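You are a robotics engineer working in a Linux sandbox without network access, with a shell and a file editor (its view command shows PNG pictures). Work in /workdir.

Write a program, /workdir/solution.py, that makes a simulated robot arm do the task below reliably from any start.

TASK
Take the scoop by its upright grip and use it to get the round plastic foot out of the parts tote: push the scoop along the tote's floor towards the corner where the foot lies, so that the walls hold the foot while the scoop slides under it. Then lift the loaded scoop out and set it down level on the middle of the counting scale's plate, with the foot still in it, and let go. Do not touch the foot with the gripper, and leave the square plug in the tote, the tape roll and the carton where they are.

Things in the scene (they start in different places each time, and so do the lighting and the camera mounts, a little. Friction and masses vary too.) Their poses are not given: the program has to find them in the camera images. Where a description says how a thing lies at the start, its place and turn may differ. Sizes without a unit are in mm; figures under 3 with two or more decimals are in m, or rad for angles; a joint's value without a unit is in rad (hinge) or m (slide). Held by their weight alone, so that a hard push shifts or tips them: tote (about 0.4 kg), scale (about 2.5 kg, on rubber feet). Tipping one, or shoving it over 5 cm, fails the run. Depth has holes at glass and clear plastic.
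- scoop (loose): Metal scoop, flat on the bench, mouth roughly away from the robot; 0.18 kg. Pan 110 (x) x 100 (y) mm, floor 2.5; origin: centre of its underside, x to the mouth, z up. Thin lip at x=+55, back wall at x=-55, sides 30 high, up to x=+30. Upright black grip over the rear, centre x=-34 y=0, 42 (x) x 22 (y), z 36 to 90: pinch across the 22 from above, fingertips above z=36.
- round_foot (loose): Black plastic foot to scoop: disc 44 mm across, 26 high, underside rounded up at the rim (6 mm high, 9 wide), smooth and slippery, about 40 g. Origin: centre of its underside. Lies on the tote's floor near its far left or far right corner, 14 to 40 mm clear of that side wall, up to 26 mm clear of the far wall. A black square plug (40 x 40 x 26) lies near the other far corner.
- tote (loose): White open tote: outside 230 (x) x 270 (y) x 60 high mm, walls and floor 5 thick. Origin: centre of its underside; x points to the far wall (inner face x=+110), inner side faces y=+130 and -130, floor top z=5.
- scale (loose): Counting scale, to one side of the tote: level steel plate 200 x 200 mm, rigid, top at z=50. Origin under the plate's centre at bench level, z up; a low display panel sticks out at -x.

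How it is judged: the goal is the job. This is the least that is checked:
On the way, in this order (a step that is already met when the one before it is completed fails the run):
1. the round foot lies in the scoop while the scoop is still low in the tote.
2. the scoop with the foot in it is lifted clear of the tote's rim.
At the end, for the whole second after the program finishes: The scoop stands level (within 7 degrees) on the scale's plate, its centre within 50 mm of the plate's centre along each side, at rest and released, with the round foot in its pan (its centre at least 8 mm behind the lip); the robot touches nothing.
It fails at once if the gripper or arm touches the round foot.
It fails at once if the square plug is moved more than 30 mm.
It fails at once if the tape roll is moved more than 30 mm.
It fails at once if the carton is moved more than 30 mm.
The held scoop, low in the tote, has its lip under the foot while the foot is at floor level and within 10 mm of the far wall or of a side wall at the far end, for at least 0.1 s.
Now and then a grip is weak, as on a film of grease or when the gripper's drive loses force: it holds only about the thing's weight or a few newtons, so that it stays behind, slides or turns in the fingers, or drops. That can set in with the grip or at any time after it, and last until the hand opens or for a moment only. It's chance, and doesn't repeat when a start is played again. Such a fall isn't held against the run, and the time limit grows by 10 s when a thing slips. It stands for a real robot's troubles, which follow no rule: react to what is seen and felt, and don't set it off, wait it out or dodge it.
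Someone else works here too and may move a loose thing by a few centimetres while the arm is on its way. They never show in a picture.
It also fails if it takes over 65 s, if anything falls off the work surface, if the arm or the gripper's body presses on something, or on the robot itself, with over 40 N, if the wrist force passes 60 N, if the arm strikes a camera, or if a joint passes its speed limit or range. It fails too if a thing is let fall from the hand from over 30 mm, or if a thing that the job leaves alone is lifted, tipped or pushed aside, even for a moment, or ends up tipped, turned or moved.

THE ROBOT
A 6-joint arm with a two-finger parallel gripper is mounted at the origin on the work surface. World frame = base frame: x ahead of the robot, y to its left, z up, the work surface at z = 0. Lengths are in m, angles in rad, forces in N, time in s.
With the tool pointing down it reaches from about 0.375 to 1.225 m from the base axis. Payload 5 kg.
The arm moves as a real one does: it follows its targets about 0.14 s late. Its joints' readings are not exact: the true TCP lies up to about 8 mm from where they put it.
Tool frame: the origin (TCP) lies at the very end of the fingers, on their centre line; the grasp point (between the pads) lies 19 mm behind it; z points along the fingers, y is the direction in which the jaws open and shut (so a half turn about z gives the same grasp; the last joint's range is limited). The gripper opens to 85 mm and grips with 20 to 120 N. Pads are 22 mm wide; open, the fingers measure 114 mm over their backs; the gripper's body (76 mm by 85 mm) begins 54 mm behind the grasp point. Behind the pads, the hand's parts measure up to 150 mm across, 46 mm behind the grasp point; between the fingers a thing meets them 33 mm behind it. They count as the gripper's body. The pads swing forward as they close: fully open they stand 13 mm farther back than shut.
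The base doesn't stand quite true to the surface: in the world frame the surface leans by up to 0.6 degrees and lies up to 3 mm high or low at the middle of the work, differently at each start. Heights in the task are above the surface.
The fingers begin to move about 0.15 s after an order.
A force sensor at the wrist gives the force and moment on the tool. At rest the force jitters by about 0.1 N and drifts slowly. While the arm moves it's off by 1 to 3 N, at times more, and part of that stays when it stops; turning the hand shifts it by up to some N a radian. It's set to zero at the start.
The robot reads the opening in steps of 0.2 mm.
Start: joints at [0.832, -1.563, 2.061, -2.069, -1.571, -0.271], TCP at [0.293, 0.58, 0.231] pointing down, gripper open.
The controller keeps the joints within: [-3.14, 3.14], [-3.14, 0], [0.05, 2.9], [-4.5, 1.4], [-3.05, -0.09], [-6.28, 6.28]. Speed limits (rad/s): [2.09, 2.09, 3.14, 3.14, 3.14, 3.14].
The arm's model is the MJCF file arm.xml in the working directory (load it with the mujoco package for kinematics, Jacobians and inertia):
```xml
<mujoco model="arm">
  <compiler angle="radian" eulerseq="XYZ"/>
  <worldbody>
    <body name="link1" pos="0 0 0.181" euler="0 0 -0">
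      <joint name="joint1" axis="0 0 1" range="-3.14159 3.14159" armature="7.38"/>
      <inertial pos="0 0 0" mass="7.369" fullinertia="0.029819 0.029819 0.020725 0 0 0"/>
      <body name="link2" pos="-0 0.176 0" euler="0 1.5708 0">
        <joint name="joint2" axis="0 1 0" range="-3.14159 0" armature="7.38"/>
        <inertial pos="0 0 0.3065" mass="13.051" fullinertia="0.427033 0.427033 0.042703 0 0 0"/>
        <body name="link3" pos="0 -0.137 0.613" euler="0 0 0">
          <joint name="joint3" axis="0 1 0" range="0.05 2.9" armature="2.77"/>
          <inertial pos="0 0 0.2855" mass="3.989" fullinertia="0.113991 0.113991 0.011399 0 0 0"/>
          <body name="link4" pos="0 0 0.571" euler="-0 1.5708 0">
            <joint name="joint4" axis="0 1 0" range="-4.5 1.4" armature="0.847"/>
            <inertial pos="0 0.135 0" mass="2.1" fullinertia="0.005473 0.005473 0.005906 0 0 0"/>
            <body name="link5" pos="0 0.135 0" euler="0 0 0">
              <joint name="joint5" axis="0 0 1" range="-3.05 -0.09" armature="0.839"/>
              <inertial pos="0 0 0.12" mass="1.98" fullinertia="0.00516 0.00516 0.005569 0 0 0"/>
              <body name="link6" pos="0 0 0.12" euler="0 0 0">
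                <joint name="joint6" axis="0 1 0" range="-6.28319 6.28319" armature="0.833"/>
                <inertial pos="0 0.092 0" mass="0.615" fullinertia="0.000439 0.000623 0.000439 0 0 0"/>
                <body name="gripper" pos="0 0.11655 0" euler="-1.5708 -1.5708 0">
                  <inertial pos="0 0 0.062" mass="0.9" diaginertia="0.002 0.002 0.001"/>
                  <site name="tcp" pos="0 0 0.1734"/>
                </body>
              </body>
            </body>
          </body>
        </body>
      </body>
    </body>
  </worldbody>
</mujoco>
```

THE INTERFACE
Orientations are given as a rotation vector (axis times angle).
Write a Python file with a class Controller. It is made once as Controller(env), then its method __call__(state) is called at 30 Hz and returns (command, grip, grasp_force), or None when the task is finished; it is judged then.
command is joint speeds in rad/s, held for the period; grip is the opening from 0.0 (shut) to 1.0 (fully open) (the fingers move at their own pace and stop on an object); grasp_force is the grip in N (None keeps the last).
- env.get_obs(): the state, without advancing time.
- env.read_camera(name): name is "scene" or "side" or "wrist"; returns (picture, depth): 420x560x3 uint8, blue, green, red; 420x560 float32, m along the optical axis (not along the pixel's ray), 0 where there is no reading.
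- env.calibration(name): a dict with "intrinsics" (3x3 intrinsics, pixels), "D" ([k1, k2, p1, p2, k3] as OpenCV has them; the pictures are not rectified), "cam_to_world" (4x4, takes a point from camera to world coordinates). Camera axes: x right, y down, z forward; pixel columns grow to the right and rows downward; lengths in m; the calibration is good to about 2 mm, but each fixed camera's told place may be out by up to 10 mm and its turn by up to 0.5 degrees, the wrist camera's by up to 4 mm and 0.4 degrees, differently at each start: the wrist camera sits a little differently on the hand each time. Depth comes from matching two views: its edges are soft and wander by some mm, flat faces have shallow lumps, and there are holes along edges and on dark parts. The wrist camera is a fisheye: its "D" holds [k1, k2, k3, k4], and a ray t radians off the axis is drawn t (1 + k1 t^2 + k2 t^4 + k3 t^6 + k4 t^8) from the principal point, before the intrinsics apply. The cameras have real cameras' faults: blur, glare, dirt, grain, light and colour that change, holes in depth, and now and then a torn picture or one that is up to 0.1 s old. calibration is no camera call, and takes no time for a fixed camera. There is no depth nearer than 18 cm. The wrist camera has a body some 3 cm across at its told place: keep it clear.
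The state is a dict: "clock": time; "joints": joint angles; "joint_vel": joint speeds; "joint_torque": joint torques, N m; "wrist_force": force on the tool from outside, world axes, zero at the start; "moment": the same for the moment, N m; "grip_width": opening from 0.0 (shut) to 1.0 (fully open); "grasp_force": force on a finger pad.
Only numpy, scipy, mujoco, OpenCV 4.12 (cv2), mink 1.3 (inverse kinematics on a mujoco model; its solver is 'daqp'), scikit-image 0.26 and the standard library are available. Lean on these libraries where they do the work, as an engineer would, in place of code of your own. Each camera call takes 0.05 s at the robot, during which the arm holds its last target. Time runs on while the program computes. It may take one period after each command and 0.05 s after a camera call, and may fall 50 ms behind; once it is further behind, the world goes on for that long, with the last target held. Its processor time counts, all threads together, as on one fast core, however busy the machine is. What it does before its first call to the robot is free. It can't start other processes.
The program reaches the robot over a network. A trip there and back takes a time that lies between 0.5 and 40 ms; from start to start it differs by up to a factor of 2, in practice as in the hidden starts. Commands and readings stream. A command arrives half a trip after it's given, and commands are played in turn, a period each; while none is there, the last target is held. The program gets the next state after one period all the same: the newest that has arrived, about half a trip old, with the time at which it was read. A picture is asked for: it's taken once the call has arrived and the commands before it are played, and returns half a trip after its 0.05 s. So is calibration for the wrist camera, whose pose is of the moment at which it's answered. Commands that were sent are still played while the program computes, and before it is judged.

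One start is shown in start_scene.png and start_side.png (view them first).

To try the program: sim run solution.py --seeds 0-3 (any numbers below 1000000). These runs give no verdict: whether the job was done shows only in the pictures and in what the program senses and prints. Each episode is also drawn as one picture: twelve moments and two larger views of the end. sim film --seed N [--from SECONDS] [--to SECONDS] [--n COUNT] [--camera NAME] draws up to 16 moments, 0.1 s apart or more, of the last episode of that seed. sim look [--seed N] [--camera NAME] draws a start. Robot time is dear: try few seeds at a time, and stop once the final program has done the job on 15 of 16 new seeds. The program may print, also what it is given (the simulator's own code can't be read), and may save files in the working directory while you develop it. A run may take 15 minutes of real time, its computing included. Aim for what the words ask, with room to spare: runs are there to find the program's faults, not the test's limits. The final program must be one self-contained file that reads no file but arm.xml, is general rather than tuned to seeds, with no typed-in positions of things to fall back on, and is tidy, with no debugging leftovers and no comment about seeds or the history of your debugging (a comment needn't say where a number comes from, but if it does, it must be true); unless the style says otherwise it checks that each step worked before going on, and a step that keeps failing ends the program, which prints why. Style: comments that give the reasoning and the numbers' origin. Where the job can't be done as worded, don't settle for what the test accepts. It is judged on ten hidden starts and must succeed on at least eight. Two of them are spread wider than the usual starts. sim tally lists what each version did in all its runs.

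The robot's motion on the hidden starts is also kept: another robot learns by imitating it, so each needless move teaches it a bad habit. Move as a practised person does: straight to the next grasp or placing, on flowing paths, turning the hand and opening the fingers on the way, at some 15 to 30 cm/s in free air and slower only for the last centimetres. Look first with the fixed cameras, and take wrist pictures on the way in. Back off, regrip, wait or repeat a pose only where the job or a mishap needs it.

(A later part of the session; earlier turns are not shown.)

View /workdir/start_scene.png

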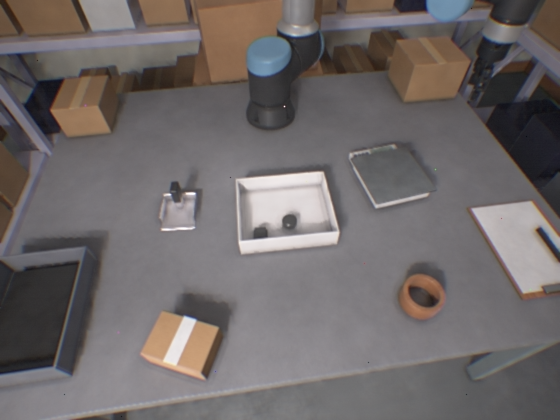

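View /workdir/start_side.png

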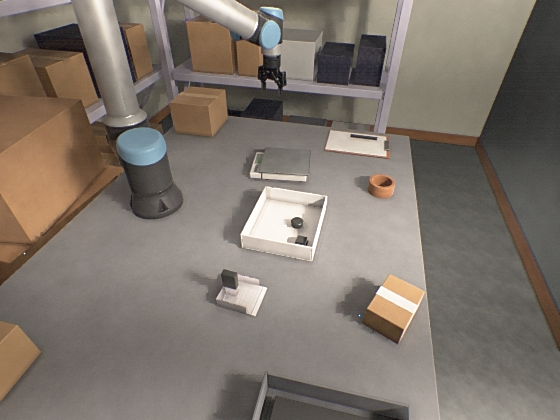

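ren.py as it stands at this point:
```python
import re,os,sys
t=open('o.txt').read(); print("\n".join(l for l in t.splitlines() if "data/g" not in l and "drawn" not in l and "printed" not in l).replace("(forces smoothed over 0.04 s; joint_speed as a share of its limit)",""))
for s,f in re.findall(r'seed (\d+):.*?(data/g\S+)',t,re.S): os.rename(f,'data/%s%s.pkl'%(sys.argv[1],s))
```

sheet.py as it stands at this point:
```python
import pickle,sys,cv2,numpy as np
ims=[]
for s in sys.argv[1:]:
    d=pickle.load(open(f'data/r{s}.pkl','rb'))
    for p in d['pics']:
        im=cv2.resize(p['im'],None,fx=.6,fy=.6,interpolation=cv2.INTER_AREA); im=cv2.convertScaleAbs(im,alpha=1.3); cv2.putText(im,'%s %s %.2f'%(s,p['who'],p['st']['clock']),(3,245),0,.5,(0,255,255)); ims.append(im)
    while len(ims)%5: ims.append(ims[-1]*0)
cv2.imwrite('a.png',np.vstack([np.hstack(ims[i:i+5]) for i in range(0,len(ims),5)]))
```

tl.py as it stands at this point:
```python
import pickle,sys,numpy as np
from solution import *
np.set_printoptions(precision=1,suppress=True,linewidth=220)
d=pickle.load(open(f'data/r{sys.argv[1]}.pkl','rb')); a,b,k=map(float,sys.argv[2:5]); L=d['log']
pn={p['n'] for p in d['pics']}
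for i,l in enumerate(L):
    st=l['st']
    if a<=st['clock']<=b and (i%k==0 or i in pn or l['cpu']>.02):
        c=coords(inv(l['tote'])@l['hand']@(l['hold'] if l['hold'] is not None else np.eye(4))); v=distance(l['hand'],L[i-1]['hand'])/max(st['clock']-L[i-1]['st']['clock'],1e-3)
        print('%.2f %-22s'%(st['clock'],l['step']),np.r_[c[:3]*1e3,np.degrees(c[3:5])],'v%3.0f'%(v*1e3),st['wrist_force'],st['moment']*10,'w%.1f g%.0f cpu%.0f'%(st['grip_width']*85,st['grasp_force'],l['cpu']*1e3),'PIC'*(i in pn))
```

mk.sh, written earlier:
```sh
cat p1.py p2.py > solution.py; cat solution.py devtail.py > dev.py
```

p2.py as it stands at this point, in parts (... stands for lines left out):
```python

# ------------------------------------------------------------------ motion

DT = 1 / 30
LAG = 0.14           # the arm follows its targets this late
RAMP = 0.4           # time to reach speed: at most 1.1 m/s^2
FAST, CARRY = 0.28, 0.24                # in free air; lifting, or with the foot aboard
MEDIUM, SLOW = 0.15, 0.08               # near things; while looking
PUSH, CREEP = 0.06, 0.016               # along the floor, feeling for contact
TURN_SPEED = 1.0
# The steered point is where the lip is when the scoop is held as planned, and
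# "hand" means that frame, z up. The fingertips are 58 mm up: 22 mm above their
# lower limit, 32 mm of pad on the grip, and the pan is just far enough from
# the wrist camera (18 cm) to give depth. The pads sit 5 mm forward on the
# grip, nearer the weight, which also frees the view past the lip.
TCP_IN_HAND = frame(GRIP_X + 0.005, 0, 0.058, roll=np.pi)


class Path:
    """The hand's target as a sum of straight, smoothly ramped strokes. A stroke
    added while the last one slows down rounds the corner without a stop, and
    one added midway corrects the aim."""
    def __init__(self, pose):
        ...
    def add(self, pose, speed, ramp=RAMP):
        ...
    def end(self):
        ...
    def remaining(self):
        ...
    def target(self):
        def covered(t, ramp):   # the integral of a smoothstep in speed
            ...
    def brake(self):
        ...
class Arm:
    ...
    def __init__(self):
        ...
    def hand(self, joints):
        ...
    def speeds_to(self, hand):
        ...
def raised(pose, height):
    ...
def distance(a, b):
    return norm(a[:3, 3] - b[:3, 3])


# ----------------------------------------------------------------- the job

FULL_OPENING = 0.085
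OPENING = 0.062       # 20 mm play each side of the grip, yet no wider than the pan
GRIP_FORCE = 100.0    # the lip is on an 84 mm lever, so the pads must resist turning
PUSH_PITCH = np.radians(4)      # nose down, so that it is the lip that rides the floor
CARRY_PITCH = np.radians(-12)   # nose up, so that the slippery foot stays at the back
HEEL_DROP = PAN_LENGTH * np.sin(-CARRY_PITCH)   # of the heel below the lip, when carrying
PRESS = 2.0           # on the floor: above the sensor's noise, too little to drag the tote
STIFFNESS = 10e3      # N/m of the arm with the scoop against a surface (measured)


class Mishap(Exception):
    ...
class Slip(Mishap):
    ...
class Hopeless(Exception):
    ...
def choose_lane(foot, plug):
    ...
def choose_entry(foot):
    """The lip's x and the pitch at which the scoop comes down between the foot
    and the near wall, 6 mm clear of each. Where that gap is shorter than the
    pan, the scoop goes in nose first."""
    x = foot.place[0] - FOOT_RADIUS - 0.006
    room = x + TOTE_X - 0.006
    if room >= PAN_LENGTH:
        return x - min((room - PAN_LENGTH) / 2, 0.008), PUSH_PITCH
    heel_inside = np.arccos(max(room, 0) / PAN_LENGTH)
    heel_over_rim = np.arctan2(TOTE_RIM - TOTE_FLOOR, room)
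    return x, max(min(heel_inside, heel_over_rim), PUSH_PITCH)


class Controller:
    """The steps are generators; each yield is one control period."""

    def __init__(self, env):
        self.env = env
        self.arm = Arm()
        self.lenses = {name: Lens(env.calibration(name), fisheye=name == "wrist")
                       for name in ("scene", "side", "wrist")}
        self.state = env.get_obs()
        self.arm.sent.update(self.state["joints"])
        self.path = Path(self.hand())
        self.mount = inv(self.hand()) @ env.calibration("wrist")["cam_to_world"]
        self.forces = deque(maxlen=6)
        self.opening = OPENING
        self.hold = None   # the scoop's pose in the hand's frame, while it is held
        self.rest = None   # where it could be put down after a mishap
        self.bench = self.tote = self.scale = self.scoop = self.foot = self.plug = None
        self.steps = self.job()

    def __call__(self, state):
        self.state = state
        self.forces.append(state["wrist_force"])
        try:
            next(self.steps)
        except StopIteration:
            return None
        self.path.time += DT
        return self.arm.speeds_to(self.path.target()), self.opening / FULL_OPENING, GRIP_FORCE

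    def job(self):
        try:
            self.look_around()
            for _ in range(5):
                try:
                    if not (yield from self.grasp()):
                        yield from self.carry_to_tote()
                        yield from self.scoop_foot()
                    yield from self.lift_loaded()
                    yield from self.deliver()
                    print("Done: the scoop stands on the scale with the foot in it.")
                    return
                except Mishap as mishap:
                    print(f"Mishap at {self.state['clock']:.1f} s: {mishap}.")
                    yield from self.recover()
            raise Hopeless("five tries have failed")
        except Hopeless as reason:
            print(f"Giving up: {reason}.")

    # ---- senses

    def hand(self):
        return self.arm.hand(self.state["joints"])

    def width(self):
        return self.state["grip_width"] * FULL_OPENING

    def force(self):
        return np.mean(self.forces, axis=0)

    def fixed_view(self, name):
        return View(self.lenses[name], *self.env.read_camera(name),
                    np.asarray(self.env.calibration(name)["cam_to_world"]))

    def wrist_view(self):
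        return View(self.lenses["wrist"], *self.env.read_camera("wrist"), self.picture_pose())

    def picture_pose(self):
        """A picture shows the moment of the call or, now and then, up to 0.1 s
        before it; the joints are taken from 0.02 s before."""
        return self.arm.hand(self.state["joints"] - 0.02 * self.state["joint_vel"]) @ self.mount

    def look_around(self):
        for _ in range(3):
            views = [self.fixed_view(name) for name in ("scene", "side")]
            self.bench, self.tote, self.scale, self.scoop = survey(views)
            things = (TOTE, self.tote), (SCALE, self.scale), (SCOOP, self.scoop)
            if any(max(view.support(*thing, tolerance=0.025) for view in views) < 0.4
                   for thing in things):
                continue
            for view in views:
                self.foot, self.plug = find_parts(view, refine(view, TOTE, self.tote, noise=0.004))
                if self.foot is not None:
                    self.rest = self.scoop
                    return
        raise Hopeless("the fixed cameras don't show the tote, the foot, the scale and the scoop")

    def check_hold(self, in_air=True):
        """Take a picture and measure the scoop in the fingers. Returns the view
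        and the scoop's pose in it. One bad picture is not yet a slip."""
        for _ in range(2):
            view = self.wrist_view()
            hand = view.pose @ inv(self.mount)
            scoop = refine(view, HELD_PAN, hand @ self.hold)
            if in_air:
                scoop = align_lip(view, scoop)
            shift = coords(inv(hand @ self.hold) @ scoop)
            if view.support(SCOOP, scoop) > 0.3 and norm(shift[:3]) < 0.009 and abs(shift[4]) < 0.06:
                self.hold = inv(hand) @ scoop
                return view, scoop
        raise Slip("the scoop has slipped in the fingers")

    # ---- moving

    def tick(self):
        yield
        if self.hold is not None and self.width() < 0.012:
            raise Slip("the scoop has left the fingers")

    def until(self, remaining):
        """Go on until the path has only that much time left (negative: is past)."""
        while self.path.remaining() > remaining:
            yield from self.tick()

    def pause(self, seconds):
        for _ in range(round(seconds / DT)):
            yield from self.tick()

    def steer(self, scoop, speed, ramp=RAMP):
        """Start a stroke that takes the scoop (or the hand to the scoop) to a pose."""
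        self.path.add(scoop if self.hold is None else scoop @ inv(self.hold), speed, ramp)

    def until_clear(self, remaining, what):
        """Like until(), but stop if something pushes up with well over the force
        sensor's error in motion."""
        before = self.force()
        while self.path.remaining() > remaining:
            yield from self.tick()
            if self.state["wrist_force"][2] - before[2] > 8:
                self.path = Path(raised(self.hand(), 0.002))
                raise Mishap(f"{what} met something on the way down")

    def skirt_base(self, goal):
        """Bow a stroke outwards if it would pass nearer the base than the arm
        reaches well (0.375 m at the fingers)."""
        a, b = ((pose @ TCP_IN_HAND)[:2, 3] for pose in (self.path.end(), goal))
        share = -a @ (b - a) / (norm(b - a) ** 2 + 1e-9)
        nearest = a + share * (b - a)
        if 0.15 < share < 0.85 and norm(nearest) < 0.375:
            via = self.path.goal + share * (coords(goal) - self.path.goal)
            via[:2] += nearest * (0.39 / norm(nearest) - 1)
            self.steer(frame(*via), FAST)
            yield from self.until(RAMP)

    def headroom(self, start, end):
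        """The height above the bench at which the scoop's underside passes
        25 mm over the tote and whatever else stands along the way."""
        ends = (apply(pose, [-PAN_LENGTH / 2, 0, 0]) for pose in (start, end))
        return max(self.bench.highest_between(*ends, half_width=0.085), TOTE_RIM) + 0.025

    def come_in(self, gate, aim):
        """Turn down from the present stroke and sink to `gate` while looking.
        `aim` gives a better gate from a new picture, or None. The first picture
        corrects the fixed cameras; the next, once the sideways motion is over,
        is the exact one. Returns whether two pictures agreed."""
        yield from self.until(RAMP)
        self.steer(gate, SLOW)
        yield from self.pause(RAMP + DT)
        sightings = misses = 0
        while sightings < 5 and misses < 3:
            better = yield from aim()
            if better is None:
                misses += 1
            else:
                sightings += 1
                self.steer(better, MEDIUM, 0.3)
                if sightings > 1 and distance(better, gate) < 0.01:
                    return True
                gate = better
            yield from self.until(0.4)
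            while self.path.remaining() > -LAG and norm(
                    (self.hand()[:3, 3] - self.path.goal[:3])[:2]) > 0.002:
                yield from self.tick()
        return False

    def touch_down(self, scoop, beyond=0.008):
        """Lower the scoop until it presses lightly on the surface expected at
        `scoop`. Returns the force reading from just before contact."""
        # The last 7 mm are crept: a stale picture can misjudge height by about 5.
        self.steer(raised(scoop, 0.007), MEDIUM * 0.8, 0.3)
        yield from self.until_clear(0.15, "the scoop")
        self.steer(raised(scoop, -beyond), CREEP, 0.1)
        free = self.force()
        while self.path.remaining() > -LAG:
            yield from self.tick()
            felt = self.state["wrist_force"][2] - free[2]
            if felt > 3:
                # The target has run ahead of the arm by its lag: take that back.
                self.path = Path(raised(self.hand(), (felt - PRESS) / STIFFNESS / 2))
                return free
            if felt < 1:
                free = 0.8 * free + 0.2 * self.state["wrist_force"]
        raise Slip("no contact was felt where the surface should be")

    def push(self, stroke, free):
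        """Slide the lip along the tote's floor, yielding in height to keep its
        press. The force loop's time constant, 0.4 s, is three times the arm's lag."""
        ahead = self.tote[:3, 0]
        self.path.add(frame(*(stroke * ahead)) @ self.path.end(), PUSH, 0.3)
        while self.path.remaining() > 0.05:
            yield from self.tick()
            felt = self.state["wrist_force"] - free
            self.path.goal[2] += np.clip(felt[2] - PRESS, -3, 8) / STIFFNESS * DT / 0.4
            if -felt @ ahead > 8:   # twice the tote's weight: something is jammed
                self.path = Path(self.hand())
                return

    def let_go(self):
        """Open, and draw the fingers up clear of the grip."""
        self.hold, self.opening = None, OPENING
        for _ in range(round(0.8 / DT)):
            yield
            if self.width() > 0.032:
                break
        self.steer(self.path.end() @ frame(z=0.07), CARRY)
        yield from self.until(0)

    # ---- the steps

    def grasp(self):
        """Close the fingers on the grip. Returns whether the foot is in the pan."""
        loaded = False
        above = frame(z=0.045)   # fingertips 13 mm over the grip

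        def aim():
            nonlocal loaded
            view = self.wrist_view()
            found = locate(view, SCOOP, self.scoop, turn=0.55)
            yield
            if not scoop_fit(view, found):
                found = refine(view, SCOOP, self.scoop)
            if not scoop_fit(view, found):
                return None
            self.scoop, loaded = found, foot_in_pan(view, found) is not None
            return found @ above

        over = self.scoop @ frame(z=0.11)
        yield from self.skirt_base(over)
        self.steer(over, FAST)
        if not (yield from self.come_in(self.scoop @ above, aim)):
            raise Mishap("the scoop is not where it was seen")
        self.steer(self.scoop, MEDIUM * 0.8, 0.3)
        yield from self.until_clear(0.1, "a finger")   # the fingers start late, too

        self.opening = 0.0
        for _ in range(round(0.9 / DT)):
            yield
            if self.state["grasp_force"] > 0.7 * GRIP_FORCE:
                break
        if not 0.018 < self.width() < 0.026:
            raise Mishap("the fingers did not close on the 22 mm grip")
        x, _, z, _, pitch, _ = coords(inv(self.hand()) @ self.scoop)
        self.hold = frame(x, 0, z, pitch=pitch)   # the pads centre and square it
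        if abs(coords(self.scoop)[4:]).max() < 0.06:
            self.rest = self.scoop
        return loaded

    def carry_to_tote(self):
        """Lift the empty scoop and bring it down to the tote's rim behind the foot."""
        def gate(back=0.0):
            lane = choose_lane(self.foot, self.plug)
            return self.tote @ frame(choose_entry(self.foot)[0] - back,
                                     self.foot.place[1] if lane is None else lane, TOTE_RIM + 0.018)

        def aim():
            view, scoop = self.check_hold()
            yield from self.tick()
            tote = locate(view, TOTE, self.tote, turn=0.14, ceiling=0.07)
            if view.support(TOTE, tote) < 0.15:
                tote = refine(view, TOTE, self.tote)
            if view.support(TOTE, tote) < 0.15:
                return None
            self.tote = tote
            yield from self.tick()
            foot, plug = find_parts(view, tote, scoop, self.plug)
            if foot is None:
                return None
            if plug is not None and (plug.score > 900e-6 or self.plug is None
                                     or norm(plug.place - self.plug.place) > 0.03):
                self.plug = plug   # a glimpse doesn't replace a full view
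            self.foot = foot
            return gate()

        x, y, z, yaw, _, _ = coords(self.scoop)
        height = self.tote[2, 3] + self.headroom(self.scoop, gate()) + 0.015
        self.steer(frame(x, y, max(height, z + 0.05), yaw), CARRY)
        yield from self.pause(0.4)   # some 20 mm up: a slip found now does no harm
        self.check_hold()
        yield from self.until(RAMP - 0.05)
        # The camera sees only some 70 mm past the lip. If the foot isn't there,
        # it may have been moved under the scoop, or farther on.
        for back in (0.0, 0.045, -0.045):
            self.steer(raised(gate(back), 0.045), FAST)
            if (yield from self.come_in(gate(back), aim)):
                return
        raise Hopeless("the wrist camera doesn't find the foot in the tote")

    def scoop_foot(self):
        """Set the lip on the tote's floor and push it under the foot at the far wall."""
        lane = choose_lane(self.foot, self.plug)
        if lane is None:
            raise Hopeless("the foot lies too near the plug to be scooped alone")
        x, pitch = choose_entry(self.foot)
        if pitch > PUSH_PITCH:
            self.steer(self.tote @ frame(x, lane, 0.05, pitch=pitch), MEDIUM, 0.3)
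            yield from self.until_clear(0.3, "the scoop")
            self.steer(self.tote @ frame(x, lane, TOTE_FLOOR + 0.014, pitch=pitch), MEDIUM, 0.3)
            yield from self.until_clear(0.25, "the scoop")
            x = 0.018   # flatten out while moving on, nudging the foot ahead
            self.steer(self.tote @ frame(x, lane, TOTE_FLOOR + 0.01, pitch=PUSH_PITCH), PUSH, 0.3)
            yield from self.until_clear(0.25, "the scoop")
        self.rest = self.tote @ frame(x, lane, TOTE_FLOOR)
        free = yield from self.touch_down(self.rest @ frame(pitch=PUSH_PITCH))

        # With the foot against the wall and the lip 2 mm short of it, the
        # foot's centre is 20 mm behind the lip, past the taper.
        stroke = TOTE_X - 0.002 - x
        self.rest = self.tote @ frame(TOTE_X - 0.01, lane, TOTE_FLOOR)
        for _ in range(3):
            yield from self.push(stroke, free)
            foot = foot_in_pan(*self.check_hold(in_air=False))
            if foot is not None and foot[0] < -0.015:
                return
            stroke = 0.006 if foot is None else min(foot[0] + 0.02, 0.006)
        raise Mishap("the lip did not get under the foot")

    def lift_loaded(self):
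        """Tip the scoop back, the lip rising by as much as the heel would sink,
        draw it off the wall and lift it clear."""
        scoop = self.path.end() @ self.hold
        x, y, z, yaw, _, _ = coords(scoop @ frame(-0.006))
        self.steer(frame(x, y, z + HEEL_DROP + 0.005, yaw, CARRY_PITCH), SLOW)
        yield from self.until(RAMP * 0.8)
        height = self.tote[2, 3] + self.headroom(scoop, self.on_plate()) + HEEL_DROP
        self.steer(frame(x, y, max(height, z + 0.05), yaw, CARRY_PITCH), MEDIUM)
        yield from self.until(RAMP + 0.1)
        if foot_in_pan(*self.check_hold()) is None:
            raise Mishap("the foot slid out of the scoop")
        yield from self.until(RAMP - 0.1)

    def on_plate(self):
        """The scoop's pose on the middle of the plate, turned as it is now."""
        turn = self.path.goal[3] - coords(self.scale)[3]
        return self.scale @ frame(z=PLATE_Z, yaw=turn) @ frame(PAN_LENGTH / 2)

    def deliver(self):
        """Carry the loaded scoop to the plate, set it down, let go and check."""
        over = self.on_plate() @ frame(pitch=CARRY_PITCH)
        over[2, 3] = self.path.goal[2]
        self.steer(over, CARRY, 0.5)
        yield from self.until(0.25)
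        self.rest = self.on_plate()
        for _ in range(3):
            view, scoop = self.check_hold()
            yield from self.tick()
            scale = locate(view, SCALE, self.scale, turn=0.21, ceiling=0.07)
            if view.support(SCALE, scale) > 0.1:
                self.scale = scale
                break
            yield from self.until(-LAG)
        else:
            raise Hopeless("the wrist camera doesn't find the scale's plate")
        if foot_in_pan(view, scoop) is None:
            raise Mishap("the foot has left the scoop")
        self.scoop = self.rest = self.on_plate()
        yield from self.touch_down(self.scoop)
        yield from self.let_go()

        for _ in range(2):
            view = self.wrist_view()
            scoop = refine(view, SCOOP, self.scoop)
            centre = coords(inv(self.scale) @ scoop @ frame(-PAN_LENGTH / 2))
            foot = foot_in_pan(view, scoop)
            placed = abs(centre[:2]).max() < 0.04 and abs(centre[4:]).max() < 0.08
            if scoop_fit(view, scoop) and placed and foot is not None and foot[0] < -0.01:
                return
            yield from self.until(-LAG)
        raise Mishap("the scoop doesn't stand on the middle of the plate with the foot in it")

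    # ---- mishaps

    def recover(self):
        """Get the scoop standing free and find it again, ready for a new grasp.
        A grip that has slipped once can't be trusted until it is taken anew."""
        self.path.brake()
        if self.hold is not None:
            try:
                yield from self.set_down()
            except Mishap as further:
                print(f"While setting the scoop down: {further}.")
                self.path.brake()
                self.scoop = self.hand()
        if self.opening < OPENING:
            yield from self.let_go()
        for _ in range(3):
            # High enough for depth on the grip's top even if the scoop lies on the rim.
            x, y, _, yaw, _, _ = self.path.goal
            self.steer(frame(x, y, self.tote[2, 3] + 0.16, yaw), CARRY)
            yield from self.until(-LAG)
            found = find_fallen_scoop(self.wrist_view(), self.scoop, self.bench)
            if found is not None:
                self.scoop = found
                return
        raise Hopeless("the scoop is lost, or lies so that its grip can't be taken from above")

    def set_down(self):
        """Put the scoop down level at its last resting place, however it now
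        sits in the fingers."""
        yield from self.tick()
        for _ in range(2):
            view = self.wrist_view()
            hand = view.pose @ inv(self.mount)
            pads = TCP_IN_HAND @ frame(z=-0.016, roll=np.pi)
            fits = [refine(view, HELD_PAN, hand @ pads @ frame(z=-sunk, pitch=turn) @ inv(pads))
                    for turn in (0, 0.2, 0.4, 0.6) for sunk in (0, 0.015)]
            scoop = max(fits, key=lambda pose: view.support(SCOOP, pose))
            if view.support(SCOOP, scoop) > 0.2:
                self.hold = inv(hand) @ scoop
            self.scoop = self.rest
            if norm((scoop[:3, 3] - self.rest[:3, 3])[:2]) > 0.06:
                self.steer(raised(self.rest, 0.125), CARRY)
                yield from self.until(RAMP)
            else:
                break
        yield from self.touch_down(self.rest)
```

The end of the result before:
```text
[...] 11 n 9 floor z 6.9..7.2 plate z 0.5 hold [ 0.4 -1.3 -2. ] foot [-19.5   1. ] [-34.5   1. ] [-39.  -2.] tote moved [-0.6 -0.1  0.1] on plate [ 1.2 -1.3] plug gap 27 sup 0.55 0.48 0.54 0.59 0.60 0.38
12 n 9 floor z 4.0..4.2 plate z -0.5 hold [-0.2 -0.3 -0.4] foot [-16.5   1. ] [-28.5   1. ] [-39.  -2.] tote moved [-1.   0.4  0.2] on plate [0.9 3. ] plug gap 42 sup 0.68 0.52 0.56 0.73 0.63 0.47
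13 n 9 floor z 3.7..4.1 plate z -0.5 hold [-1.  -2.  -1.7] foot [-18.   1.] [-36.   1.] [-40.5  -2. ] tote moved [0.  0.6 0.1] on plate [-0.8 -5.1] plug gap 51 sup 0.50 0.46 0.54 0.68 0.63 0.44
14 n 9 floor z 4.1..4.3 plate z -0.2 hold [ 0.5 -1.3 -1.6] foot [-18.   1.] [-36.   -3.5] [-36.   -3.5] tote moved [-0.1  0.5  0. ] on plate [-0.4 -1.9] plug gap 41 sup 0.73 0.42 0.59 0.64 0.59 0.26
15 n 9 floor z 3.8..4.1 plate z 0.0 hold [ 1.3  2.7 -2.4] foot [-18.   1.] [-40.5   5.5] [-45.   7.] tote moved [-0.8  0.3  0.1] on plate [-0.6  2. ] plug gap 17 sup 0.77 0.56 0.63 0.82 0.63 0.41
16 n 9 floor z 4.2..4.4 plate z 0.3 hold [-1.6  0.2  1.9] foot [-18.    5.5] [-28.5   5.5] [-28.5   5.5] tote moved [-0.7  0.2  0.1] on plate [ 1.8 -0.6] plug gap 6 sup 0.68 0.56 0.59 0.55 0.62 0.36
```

```bash
cd /workdir; python - <<'E'
s=open('p2.py').read()
def rep(a,b,n=1):
    global s
    assert s.count(a)>=1,a
    s=s.replace(a,b)
rep('''The pads sit 5 mm forward on the
# grip, nearer the weight, which also frees the view past the lip.
TCP_IN_HAND = frame(GRIP_X + 0.005,''','''The 22 mm pads sit 9 mm forward on
# the 42 mm grip, nearer the weight, which also frees the view past the lip.
TCP_IN_HAND = frame(GRIP_X + 0.009,''')
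rep("an 84 mm lever","an 80 mm lever")
rep("np.radians(-12)   # nose up, so that the slippery foot stays at the back","np.radians(-15)   # nose up, so that the slippery foot slides to the back")
rep("PUSH, CREEP = 0.06, 0.016               # along the floor, feeling for contact","PUSH = 0.06                             # along the tote's floor")
rep('''    def touch_down(self, scoop, beyond=0.008):
        """Lower the scoop until it presses lightly on the surface expected at
        `scoop`. Returns the force reading from just before contact."""
        # The last 7 mm are crept: a stale picture can misjudge height by about 5.
        self.steer(raised(scoop, 0.007), MEDIUM * 0.8, 0.3)
        yield from self.until_clear(0.15, "the scoop")
        self.steer(raised(scoop, -beyond), CREEP, 0.1)
''','''    def touch_down(self, scoop, doubt):
        """Lower the scoop until it presses lightly on the surface expected at
        `scoop`, creeping through the `doubt` in that surface's height. Returns
        the force reading from just before contact."""
        self.steer(raised(scoop, doubt), LOWER, 0.3)
        yield from self.until_clear(0.15, "the scoop")
        self.steer(raised(scoop, -doubt - 0.002), doubt / 0.4, 0.1)
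''')
rep("MEDIUM * 0.8","LOWER")
rep("MEDIUM, SLOW = 0.15, 0.08               # near things; while looking","MEDIUM, LOWER, SLOW = 0.15, 0.12, 0.08  # near things; the last stretch down; while looking")
rep("        free = yield from self.touch_down(self.rest @ frame(pitch=PUSH_PITCH))","        # The tote was seen while sinking, and a stale picture then misjudges its height.\n        free = yield from self.touch_down(self.rest @ frame(pitch=PUSH_PITCH), doubt=0.006)")
rep("self.touch_down(self.scoop)","self.touch_down(self.scoop, doubt=0.004)")
rep('''        self.rest = self.tote @ frame(TOTE_X - 0.01, lane, TOTE_FLOOR)
''','')
rep('''            if foot is not None and foot[0] < -0.015:
                return
            stroke = 0.006 if foot is None else min(foot[0] + 0.02, 0.006)
''','''            # The arm still has its lag to make up.
            behind = 0 if foot is None else distance(self.hand(), self.path.end()) - foot[0]
            if behind > 0.016:
                return
            stroke = min(0.02 - behind, 0.006)
''')
rep('''            felt = self.state["wrist_force"] - free
''','''            self.rest = self.hand() @ self.hold @ frame(pitch=-PUSH_PITCH)
            felt = self.state["wrist_force"] - free
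''')
rep('''        yield
        if self.hold is not None and self.width() < 0.012:
            raise Slip("the scoop has left the fingers")
''','''        """One period, with an eye on the grip."""
        yield
        if self.hold is None:
            return
        if self.width() < 0.012:
            raise Slip("the scoop has left the fingers")
        if self.state["grasp_force"] < 0.3 * GRIP_FORCE and not self.bound_for_rest:
            raise Slip("the grip has gone weak")
''')
rep("        self.bench = self.tote","        self.bound_for_rest = False   # then a weak grip is no reason to change course\n        self.bench = self.tote")
rep('''        self.hold = frame(x, 0, z, pitch=pitch)   # the pads centre and square it
''','''        self.hold = frame(x, 0, z, pitch=pitch)   # the pads centre and square it
        self.bound_for_rest = False
''')
rep('''        yield from self.until(0.25)
        self.rest = self.on_plate()
''','''        self.rest, self.bound_for_rest = self.on_plate(), True
        yield from self.until(0.25)
''')
a=s.index("        for _ in range(2):\n            view = self.wrist_view()\n            scoop = refine(view, SCOOP, self.scoop)"); b=s.index("    # ---- mishaps")
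s=s[:a]+'''        for _ in range(2):
            view = self.wrist_view()
            if self.is_done(view, refine(view, SCOOP, self.scoop)):
                return
            yield from self.until(-LAG)
        raise Mishap("the scoop doesn't stand on the middle of the plate with the foot in it")

    def is_done(self, view, scoop):
        """The task's limits (50 mm, 7 degrees, 8 mm), with some to spare."""
        centre = coords(inv(self.scale) @ scoop @ frame(-PAN_LENGTH / 2))
        foot = foot_in_pan(view, scoop)
        return (scoop_fit(view, scoop) > 0 and foot is not None and foot[0] < -0.012
                and abs(centre[:2]).max() < 0.035 and abs(centre[2] - PLATE_Z) < 0.01
                and abs(centre[4:]).max() < np.radians(4))

    # ---- mishaps

    def recover(self):
        """Get the scoop standing free and find it again, ready for a new grasp:
        a grip that has failed can't be trusted until it is taken anew. Returns
        whether the scoop has come to stand as the task wants it."""
        self.stop()
        if self.hold is not None:
            try:
                yield from self.set_down()
            except Mishap as further:
                print(f"While setting the scoop down: {further}.")
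                self.stop()
                self.scoop = self.hand()
        if self.opening < OPENING:
            yield from self.let_go()
            view = self.wrist_view()
            found = locate(view, SCOOP, self.scoop, turn=0.28)
            if scoop_fit(view, found):
                self.scoop = found
                return self.is_done(view, found)
        for back in (0.0, 0.08, -0.08):
            # High enough for depth on the grip's top even if the scoop lies on the rim.
            x, y, _, yaw, _, _ = coords(self.scoop @ frame(-back))
            self.steer(frame(*self.path.goal[:2], self.tote[2, 3] + 0.17, yaw), CARRY)
            yield from self.until(RAMP)
            self.steer(frame(x, y, self.tote[2, 3] + 0.17, yaw), CARRY)
            yield from self.until(-LAG)
            view = self.wrist_view()
            found = find_fallen_scoop(view, self.scoop, self.bench)
            if found is not None:
                self.scoop = found
                return self.is_done(view, found)
        raise Hopeless("the scoop is lost, or lies so that its grip can't be taken from above")

    def stop(self):
        """Stop at once when going up or down; sideways, that would fling the scoop."""
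        if norm((self.path.target() - self.hand())[:2, 3]) < 0.012:
            self.path = Path(self.hand())
        else:
            self.path.brake()

    def remeasure_hold(self):
        """Find the scoop in the fingers after it may have turned or sunk in them."""
        view = self.wrist_view()
        hand = view.pose @ inv(self.mount)
        pads = TCP_IN_HAND @ frame(z=-0.016, roll=np.pi)
        fits = [refine(view, HELD_PAN, hand @ pads @ frame(z=-sunk, pitch=turn) @ inv(pads))
                for turn in (0, 0.25, 0.5) for sunk in (0, 0.018)]
        scoop = max(fits, key=lambda pose: view.support(SCOOP, pose))
        if view.support(SCOOP, scoop) > 0.2:
            self.hold = inv(hand) @ scoop
        return hand @ self.hold

    def nearest_rest(self, scoop):
        """Where to put the scoop down: at its last resting place, or on the
        first free patch of bench on the way back there."""
        if distance(scoop, self.rest) > 0.15 and self.rest[2, 3] < self.tote[2, 3] + 0.02:
            for share in np.linspace(1, 0, 9):
                place = frame(*(share * (scoop - self.rest)[:2, 3])) @ self.rest
                centre = apply(place, [-PAN_LENGTH / 2, 0, 0])
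                if self.bench.highest_between(centre, centre, half_width=0.1) < 0.015:
                    return place
        return self.rest

    def set_down(self):
        """Put the scoop down level, however it now sits in the fingers."""
        self.bound_for_rest = True
        yield from self.tick()
        scoop = self.remeasure_hold()
        self.scoop = self.nearest_rest(self.path.end() @ self.hold)
        x, y, z, _, pitch, _ = coords(inv(self.scoop) @ scoop)
        if np.hypot(x, y) > 0.06:
            # Extra room for the lip, which may sag further.
            height = self.tote[2, 3] + self.headroom(scoop, self.scoop) + 0.02
            if scoop[2, 3] < height - 0.03:
                self.steer(raised(self.path.end() @ self.hold, height - scoop[2, 3]), MEDIUM)
                yield from self.until(RAMP / 2)
            self.steer(raised(self.scoop, height - self.scoop[2, 3]), CARRY)
            yield from self.until(0.1)
            self.remeasure_hold()
        elif z < 0.005 and abs(pitch) < 0.1:
            self.scoop = scoop
            return   # it is down already
        yield from self.touch_down(self.scoop, doubt=0.006)
'''
rep('''                    print("Done: the scoop stands on the scale with the foot in it.")
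                    return
''','''                    break
''')
rep('''                    yield from self.recover()
            raise Hopeless("five tries have failed")
''','''                    if (yield from self.recover()):
                        break
            else:
                raise Hopeless("five tries have failed")
            print("Done: the scoop stands on the scale with the foot in it.")
''')
rep('''        yield from self.skirt_base(over)
        self.steer(over, FAST)
''','''        if not 0.06 < apply(inv(self.scoop), self.path.goal[:3])[2] < 0.11 \\
                or distance(self.path.end(), over) > 0.06:   # not just over it already
            yield from self.skirt_base(over)
            self.steer(over, FAST)
''')
open('p2.py','w').write(s)
E
sh mk.sh
cat > inj.py <<'E'
# usage: inj.py name step delay opening_mm duration  -> program that loosens the grip once
import sys
n,step,delay,op,dur=sys.argv[1:]
open(n,'w').write(open('dev.py').read()+f'''
_B2=Controller
class Controller(_B2):
    t0=None; over=False
    def __call__(s,st):
        r=super().__call__(st)
        if r is None: return r
        if s.t0 is None and s.log[-1]['step'].startswith('{step}'): s.t0=st['clock']+{delay}; print('inject at',s.t0)
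        if s.t0 is not None and st['clock']>=s.t0 and not s.over:
            if r[1]>0.3 or st['clock']>s.t0+{dur}: s.over=True
            else: return r[0],{op}/85,r[2]
        return r
''')
E
python inj.py i1.py carry_to_tote/come_in 0.75 21.75 99; python inj.py i2.py scoop_foot/push 0.7 21.75 99; python inj.py i3.py deliver 0.7 21.75 99
sim run i1.py --seeds 17-17 > o.txt; python ren.py r; sim run i2.py --seeds 18-18 > o.txt; python ren.py r; sim run i3.py --seeds 19-19 > o.txt; python ren.py r; python sheet.py 17 18 19
```

View /workdir/a.png

```text
seed 17: ran (25.76 s, 0.13 s of it while the program computed)
  peaks : {'wrist_N': 20.97, 'joint_speed': 0.3}
    Mishap at 3.5 s: the grip has gone weak.
    inject at 7.5083
    Mishap at 7.7 s: the grip has gone weak.
    Done: the scoop stands on the scale with the foot in it.
    foot [34.  78.5] plug [ 82.  -92.5]
1 run
seed 18: ran (22.6 s, 0.25 s of it while the program computed)
  peaks : {'wrist_N': 9.21, 'joint_speed': 0.3}; upsets: ['scoop was moved 35 mm at 1.8 s']
    inject at 8.5083
    Mishap at 8.7 s: the grip has gone weak.
    Done: the scoop stands on the scale with the foot in it.
    foot [65.5 81.5] plug [ 74.5 -89.5]
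1 run
seed 19: ran (19.23 s, 0.17 s of it while the program computed)
  peaks : {'wrist_N': 7.97, 'joint_speed': 0.36}
    inject at 14.899999999999999
    Done: the scoop stands on the scale with the foot in it.
    foot [68.5 90.5] plug [ 70. -70.]
1 run
```

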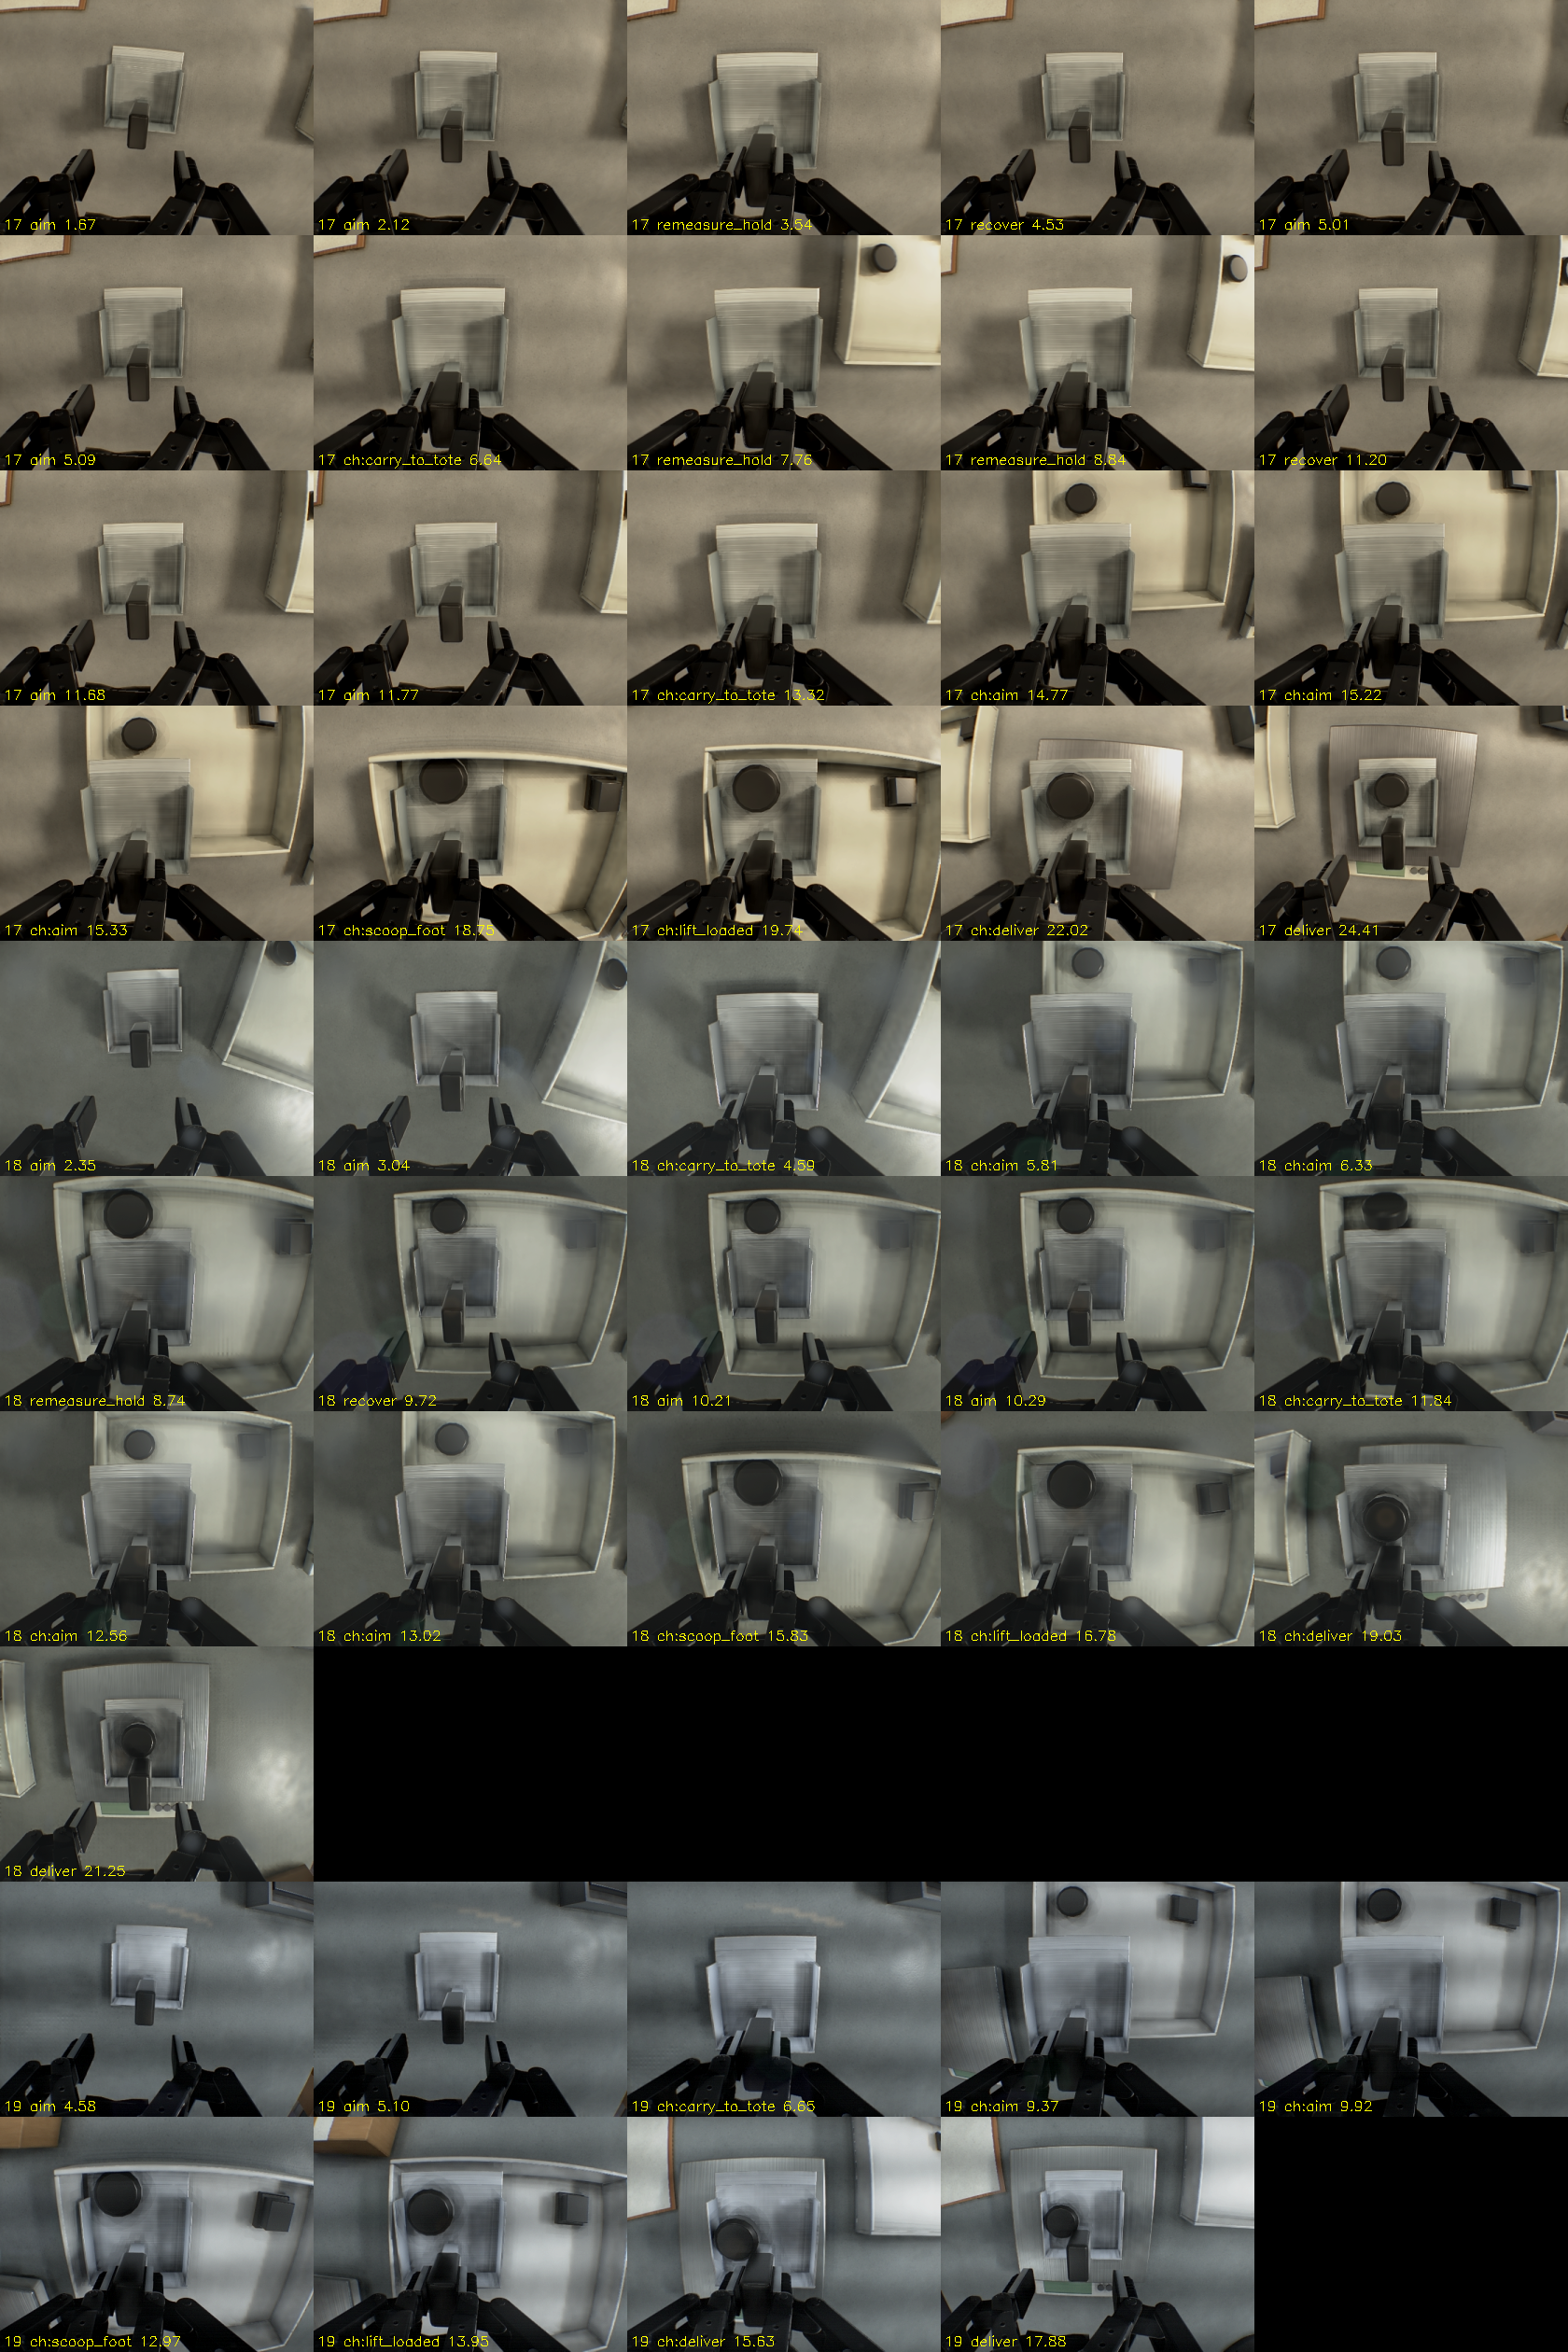

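```bash
cd /workdir; python tl.py 17 3.0 4.2 1 | cut -c1-70,110-; python tl.py 17 7.5 10.5 4| cut -c1-70,110-;python tl.py 17 14.6 16 3| cut -c1-70,110-; python tl.py 19 14.8 16 4| cut -c1-70,110-
```

```text
3.01 grasp                  [-56.  424.1  13.    7.2  -0.4] v 10 [ 1.2pu0 
3.04 grasp                  [-55.9 424.1  12.8   7.2  -0.4] v  6 [ 0.8pu0 
3.08 grasp                  [-55.9 424.1  12.7   7.2  -0.4] v  3 [ 0.5pu0 
3.11 grasp                  [-55.9 424.2  12.7   7.2  -0.5] v  2 [ 0.7pu0 
3.14 grasp                  [-55.9 424.2  12.6   7.2  -0.5] v  1 [ 0.5pu0 
3.17 grasp                  [-55.8 424.2  12.6   7.2  -0.5] v  1 [ 0.6pu1 
3.21 grasp                  [-55.8 424.2  12.6   7.2  -0.5] v  0 [ 0.5pu1 
3.24 grasp                  [-55.8 424.2  12.6   7.2  -0.5] v  0 [-2.417 cpu1 
3.27 carry_to_tote/pause    [-55.8 424.4  12.6   7.2  -0.5] v 16 [ 1.6cpu1 
3.31 carry_to_tote/pause    [-55.9 424.3  12.6   7.2  -0.5] v  2 [ 1.20 
3.34 carry_to_tote/pause    [-55.9 424.3  12.6   7.2  -0.5] v  0 [ 1.1cpu1 
3.38 carry_to_tote/pause    [-55.9 424.3  12.6   7.2  -0.5] v  1 [1.3 0 
3.41 carry_to_tote/pause    [-56.  424.2  12.6   7.2  -0.4] v  5 [ 0.80 
3.44 carry_to_tote/pause    [-56.2 424.1  12.9   7.2  -0.4] v 10 [ 0.9cpu0 
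3.48 carry_to_tote/pause    [-56.4 424.   13.6   7.2  -0.4] v 22 [ 0.70 
3.51 recover/set_down       [-56.4 423.9  14.9   7.2  -0.4] v 40 [ 1.3cpu3 
3.54 recover/let_go         [-56.2 423.9  17.4   7.2  -0.4] v 62 [ 0.7cpu184 PIC
3.62 recover/let_go         [-55.6 424.4  18.8   7.2  -0.5] v 20 [1.7  
3.66 recover/let_go         [-55.8 424.2  17.8   7.2  -0.5] v 33 [1.  
3.69 recover/let_go         [-55.9 424.1  16.9   7.2  -0.4] v 28 [0.9 
3.73 recover/let_go         [-56.  424.1  16.2   7.2  -0.4] v 19 [0.7 
3.76 recover/let_go         [-56.1 424.   15.9   7.2  -0.4] v 12 [1.   
3.79 recover/let_go         [-56.1 424.   15.6   7.2  -0.4] v  8 [ 1. pu1 
3.83 recover/let_go         [-56.1 423.9  15.5   7.2  -0.4] v  5 [ 0.9pu0 
3.86 recover/let_go         [-56.1 423.9  15.4   7.2  -0.4] v  2 [ 1. pu1 
3.89 recover/let_go         [-56.1 423.9  15.3   7.2  -0.4] v  1 [1.   
3.92 recover/let_go         [-56.1 423.9  15.4   7.2  -0.4] v  1 [ 1.3pu1 
3.96 recover/let_go         [-56.2 423.9  15.5   7.2  -0.4] v  4 [ 1.2pu0 
3.99 recover/let_go         [-56.2 423.9  15.9   7.2  -0.4] v 12 [ 1. pu1 
4.03 recover/let_go         [-56.2 423.8  16.7   7.2  -0.4] v 25 [ 1. pu1 
4.06 recover/let_go         [-56.3 423.8  18.1   7.2  -0.4] v 42 [ 1.4pu1 
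4.09 recover/let_go         [-56.4 423.7  20.2   7.2  -0.4] v 63 [ 0.7pu0 
4.12 recover/let_go         [-56.4 423.7  23.1   7.2  -0.4] v 88 [ 0.9pu0 
4.16 recover/let_go         [-56.5 423.6  26.9   7.2  -0.4] v114 [ 1.3pu0 
4.19 recover/let_go         [-56.5 423.6  31.6   7.2  -0.3] v141 [ 0.3pu0 
7.53 carry_to_tote/come_in  [-32.5 302.4 110.3   4.5   0.1] v280 [ 0.82 
7.66 carry_to_tote/come_in  [-25.9 265.7 112.3   3.7   0.1] v280 [ 2.20 
7.76 recover/set_down       [-22.3 238.6 113.9   3.3   0.2] v280 [ 0.5pu113 PIC
7.84 recover/set_down       [-18.5 217.8 115.2   2.9   0.1] v254 [ 3.1pu0 
7.97 recover/set_down       [-14.3 193.1 116.4   2.4   0.1] v193 [ 0.3pu0 
8.11 recover/set_down       [-11.5 177.7 117.1   2.2   0.1] v 49 [ 1.4pu0 
8.24 recover/set_down       [-13.4 188.2 116.    2.6  -0. ] v149 [ 1.6pu0 
8.38 recover/set_down       [-18.3 215.3 113.7   3.5  -0.1] v227 [ 1.2pu0 
8.51 recover/set_down       [-23.8 246.2 111.2   4.5  -0.3] v239 [-0.2 
8.64 recover/set_down       [-29.5 277.3 108.7   5.5  -0.4] v235 [-0.1pu1 
8.78 recover/set_down       [-34.5 304.2 106.5   6.3  -0.5] v179 [-0.6 
8.84 recover/set_down       [-36.3 313.5 106.    6.6  -0.8] v129 [ 0.939 PIC
8.97 recover/set_down       [-38.  322.  105.3   6.9  -0.9] v 39 [ 0.1 
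9.10 recover/set_down       [-38.2 324.1 103.9   7.   -0.9] v 22 [ 1.1pu0 
9.23 recover/set_down       [-38.1 324.4  96.2   7.   -0.9] v 81 [ 1.2pu0 
9.37 recover/set_down       [-38.2 324.4  82.    7.   -0.8] v115 [ 0.7pu0 
9.50 recover/set_down       [-38.2 324.4  66.2   7.   -0.8] v120 [ 0.1pu1 
9.63 recover/set_down       [-38.2 324.4  50.2   7.   -0.7] v120 [ 0.1pu2 
9.77 recover/set_down       [-38.2 324.4  34.3   7.   -0.7] v118 [ 0.4pu0 
9.90 recover/set_down       [-38.4 324.3  20.8   7.   -0.6] v 84 [ 0.2pu0 
10.03 recover/set_down       [-38.4 324.3  14.3   7.   -0.6] v 33 [-0.cpu0 
10.17 recover/set_down       [-38.3 324.3  11.6   7.   -0.6] v 17 [ 0.cpu0 
10.30 recover/let_go         [-37.3 324.8   6.8   7.   -0.7] v 16 [-4. cpu0 
10.43 recover/let_go         [-37.8 324.5   7.2   7.   -0.7] v  8 [ 0.cpu1 
14.60 carry_to_tote/come_in  [  5.3  92.8 119.6   0.5  -0. ] v182 [ 1. cpu0 
14.70 carry_to_tote/come_in  [  7.4  80.8 116.9   0.1  -0. ] v100 [ 0. cpu0 
14.77 carry_to_tote/come_in  [  7.5  77.5 113.2  -0.7  -0.1] v 73 [ 0. cpu62 PIC
14.85 carry_to_tote/come_in  [ 2.3 73.6 98.1 -1.9  0.6] v 68 [ 0.8 -0.7 
14.88 carry_to_tote/come_in  [ 2.2 73.4 96.4 -1.9  0.6] v 51 [ 1.  -0.0 
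14.95 carry_to_tote/come_in  [ 2.4 73.1 92.8 -1.9  0.5] v 58 [-0.2 -0. 
15.05 carry_to_tote/come_in  [ 2.5 73.1 86.2 -1.8  0.5] v 64 [ 1.7 -0.
15.15 carry_to_tote/come_in  [ 3.4 73.7 81.6 -1.2  0.4] v 38 [ 1.1 -0. 
15.22 carry_to_tote/come_in  [ 4.3 74.2 80.1 -0.5  0.3] v 25 [ 0.7  0.8 PIC
15.30 carry_to_tote/come_in  [ 5.  75.4 80.1  0.1  0.1] v 17 [ 0.2 -0.1 
15.33 carry_to_tote/come_in  [ 5.3 75.3 79.9  0.2  0.1] v 10 [ 0.7 -0.27 PIC
15.42 carry_to_tote/come_in  [ 5.  75.1 80.  -0.1  0.1] v  8 [ 0.9 -0.3 
15.45 scoop_foot/touch_down  [ 5.1 75.2 79.8 -0.1  0.1] v  5 [ 0.7 -0.3 
15.55 scoop_foot/touch_down  [ 5.1 75.2 79.5 -0.1  0.1] v  3 [ 0.5 -0. 
15.65 scoop_foot/touch_down  [ 5.4 75.2 78.  -0.   0.1] v 27 [ 0.8 -0. 
15.75 scoop_foot/touch_down  [ 5.7 75.1 72.4 -0.   0.4] v 73 [0.9 0.8 
15.85 scoop_foot/touch_down  [ 5.9 75.1 62.5 -0.   0.9] v109 [ 1.7  0. 
15.95 scoop_foot/touch_down  [ 6.  75.  50.9 -0.   1.6] v118 [ 1.3  1. 
14.90 deliver/until          [ 53.8 136.7 110.8   0.4 -14. ] v237 [-0. cpu0 
15.03 deliver/until          [ 33.7 161.4 110.9   0.4 -14. ] v240 [ 0.u0 
15.17 deliver/until          [ 13.5 186.3 111.    0.5 -14. ] v239 [-0.0 
15.30 deliver/until          [ -6.7 211.1 111.1   0.6 -14. ] v240 [-0.0 
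15.43 deliver/until          [-26.8 235.9 111.2   0.6 -14.1] v240 [ 0.cpu1 
15.57 deliver/until          [-46.3 259.8 111.3   0.7 -14.1] v221 [ 1.0 
15.63 deliver/tick           [-54.1 270.5 111.7   0.7 -14.1] v193 [ 0.49 PIC
15.72 deliver/touch_down     [-62.1 280.3 111.8   0.8 -14.1] v152 [-0.54 
15.75 deliver/touch_down     [-64.2 282.7 111.8   0.8 -14.1] v 95 [ 1.1 
15.88 deliver/touch_down     [-69.9 289.9 111.2   0.8 -13.9] v 55 [-0.0
```

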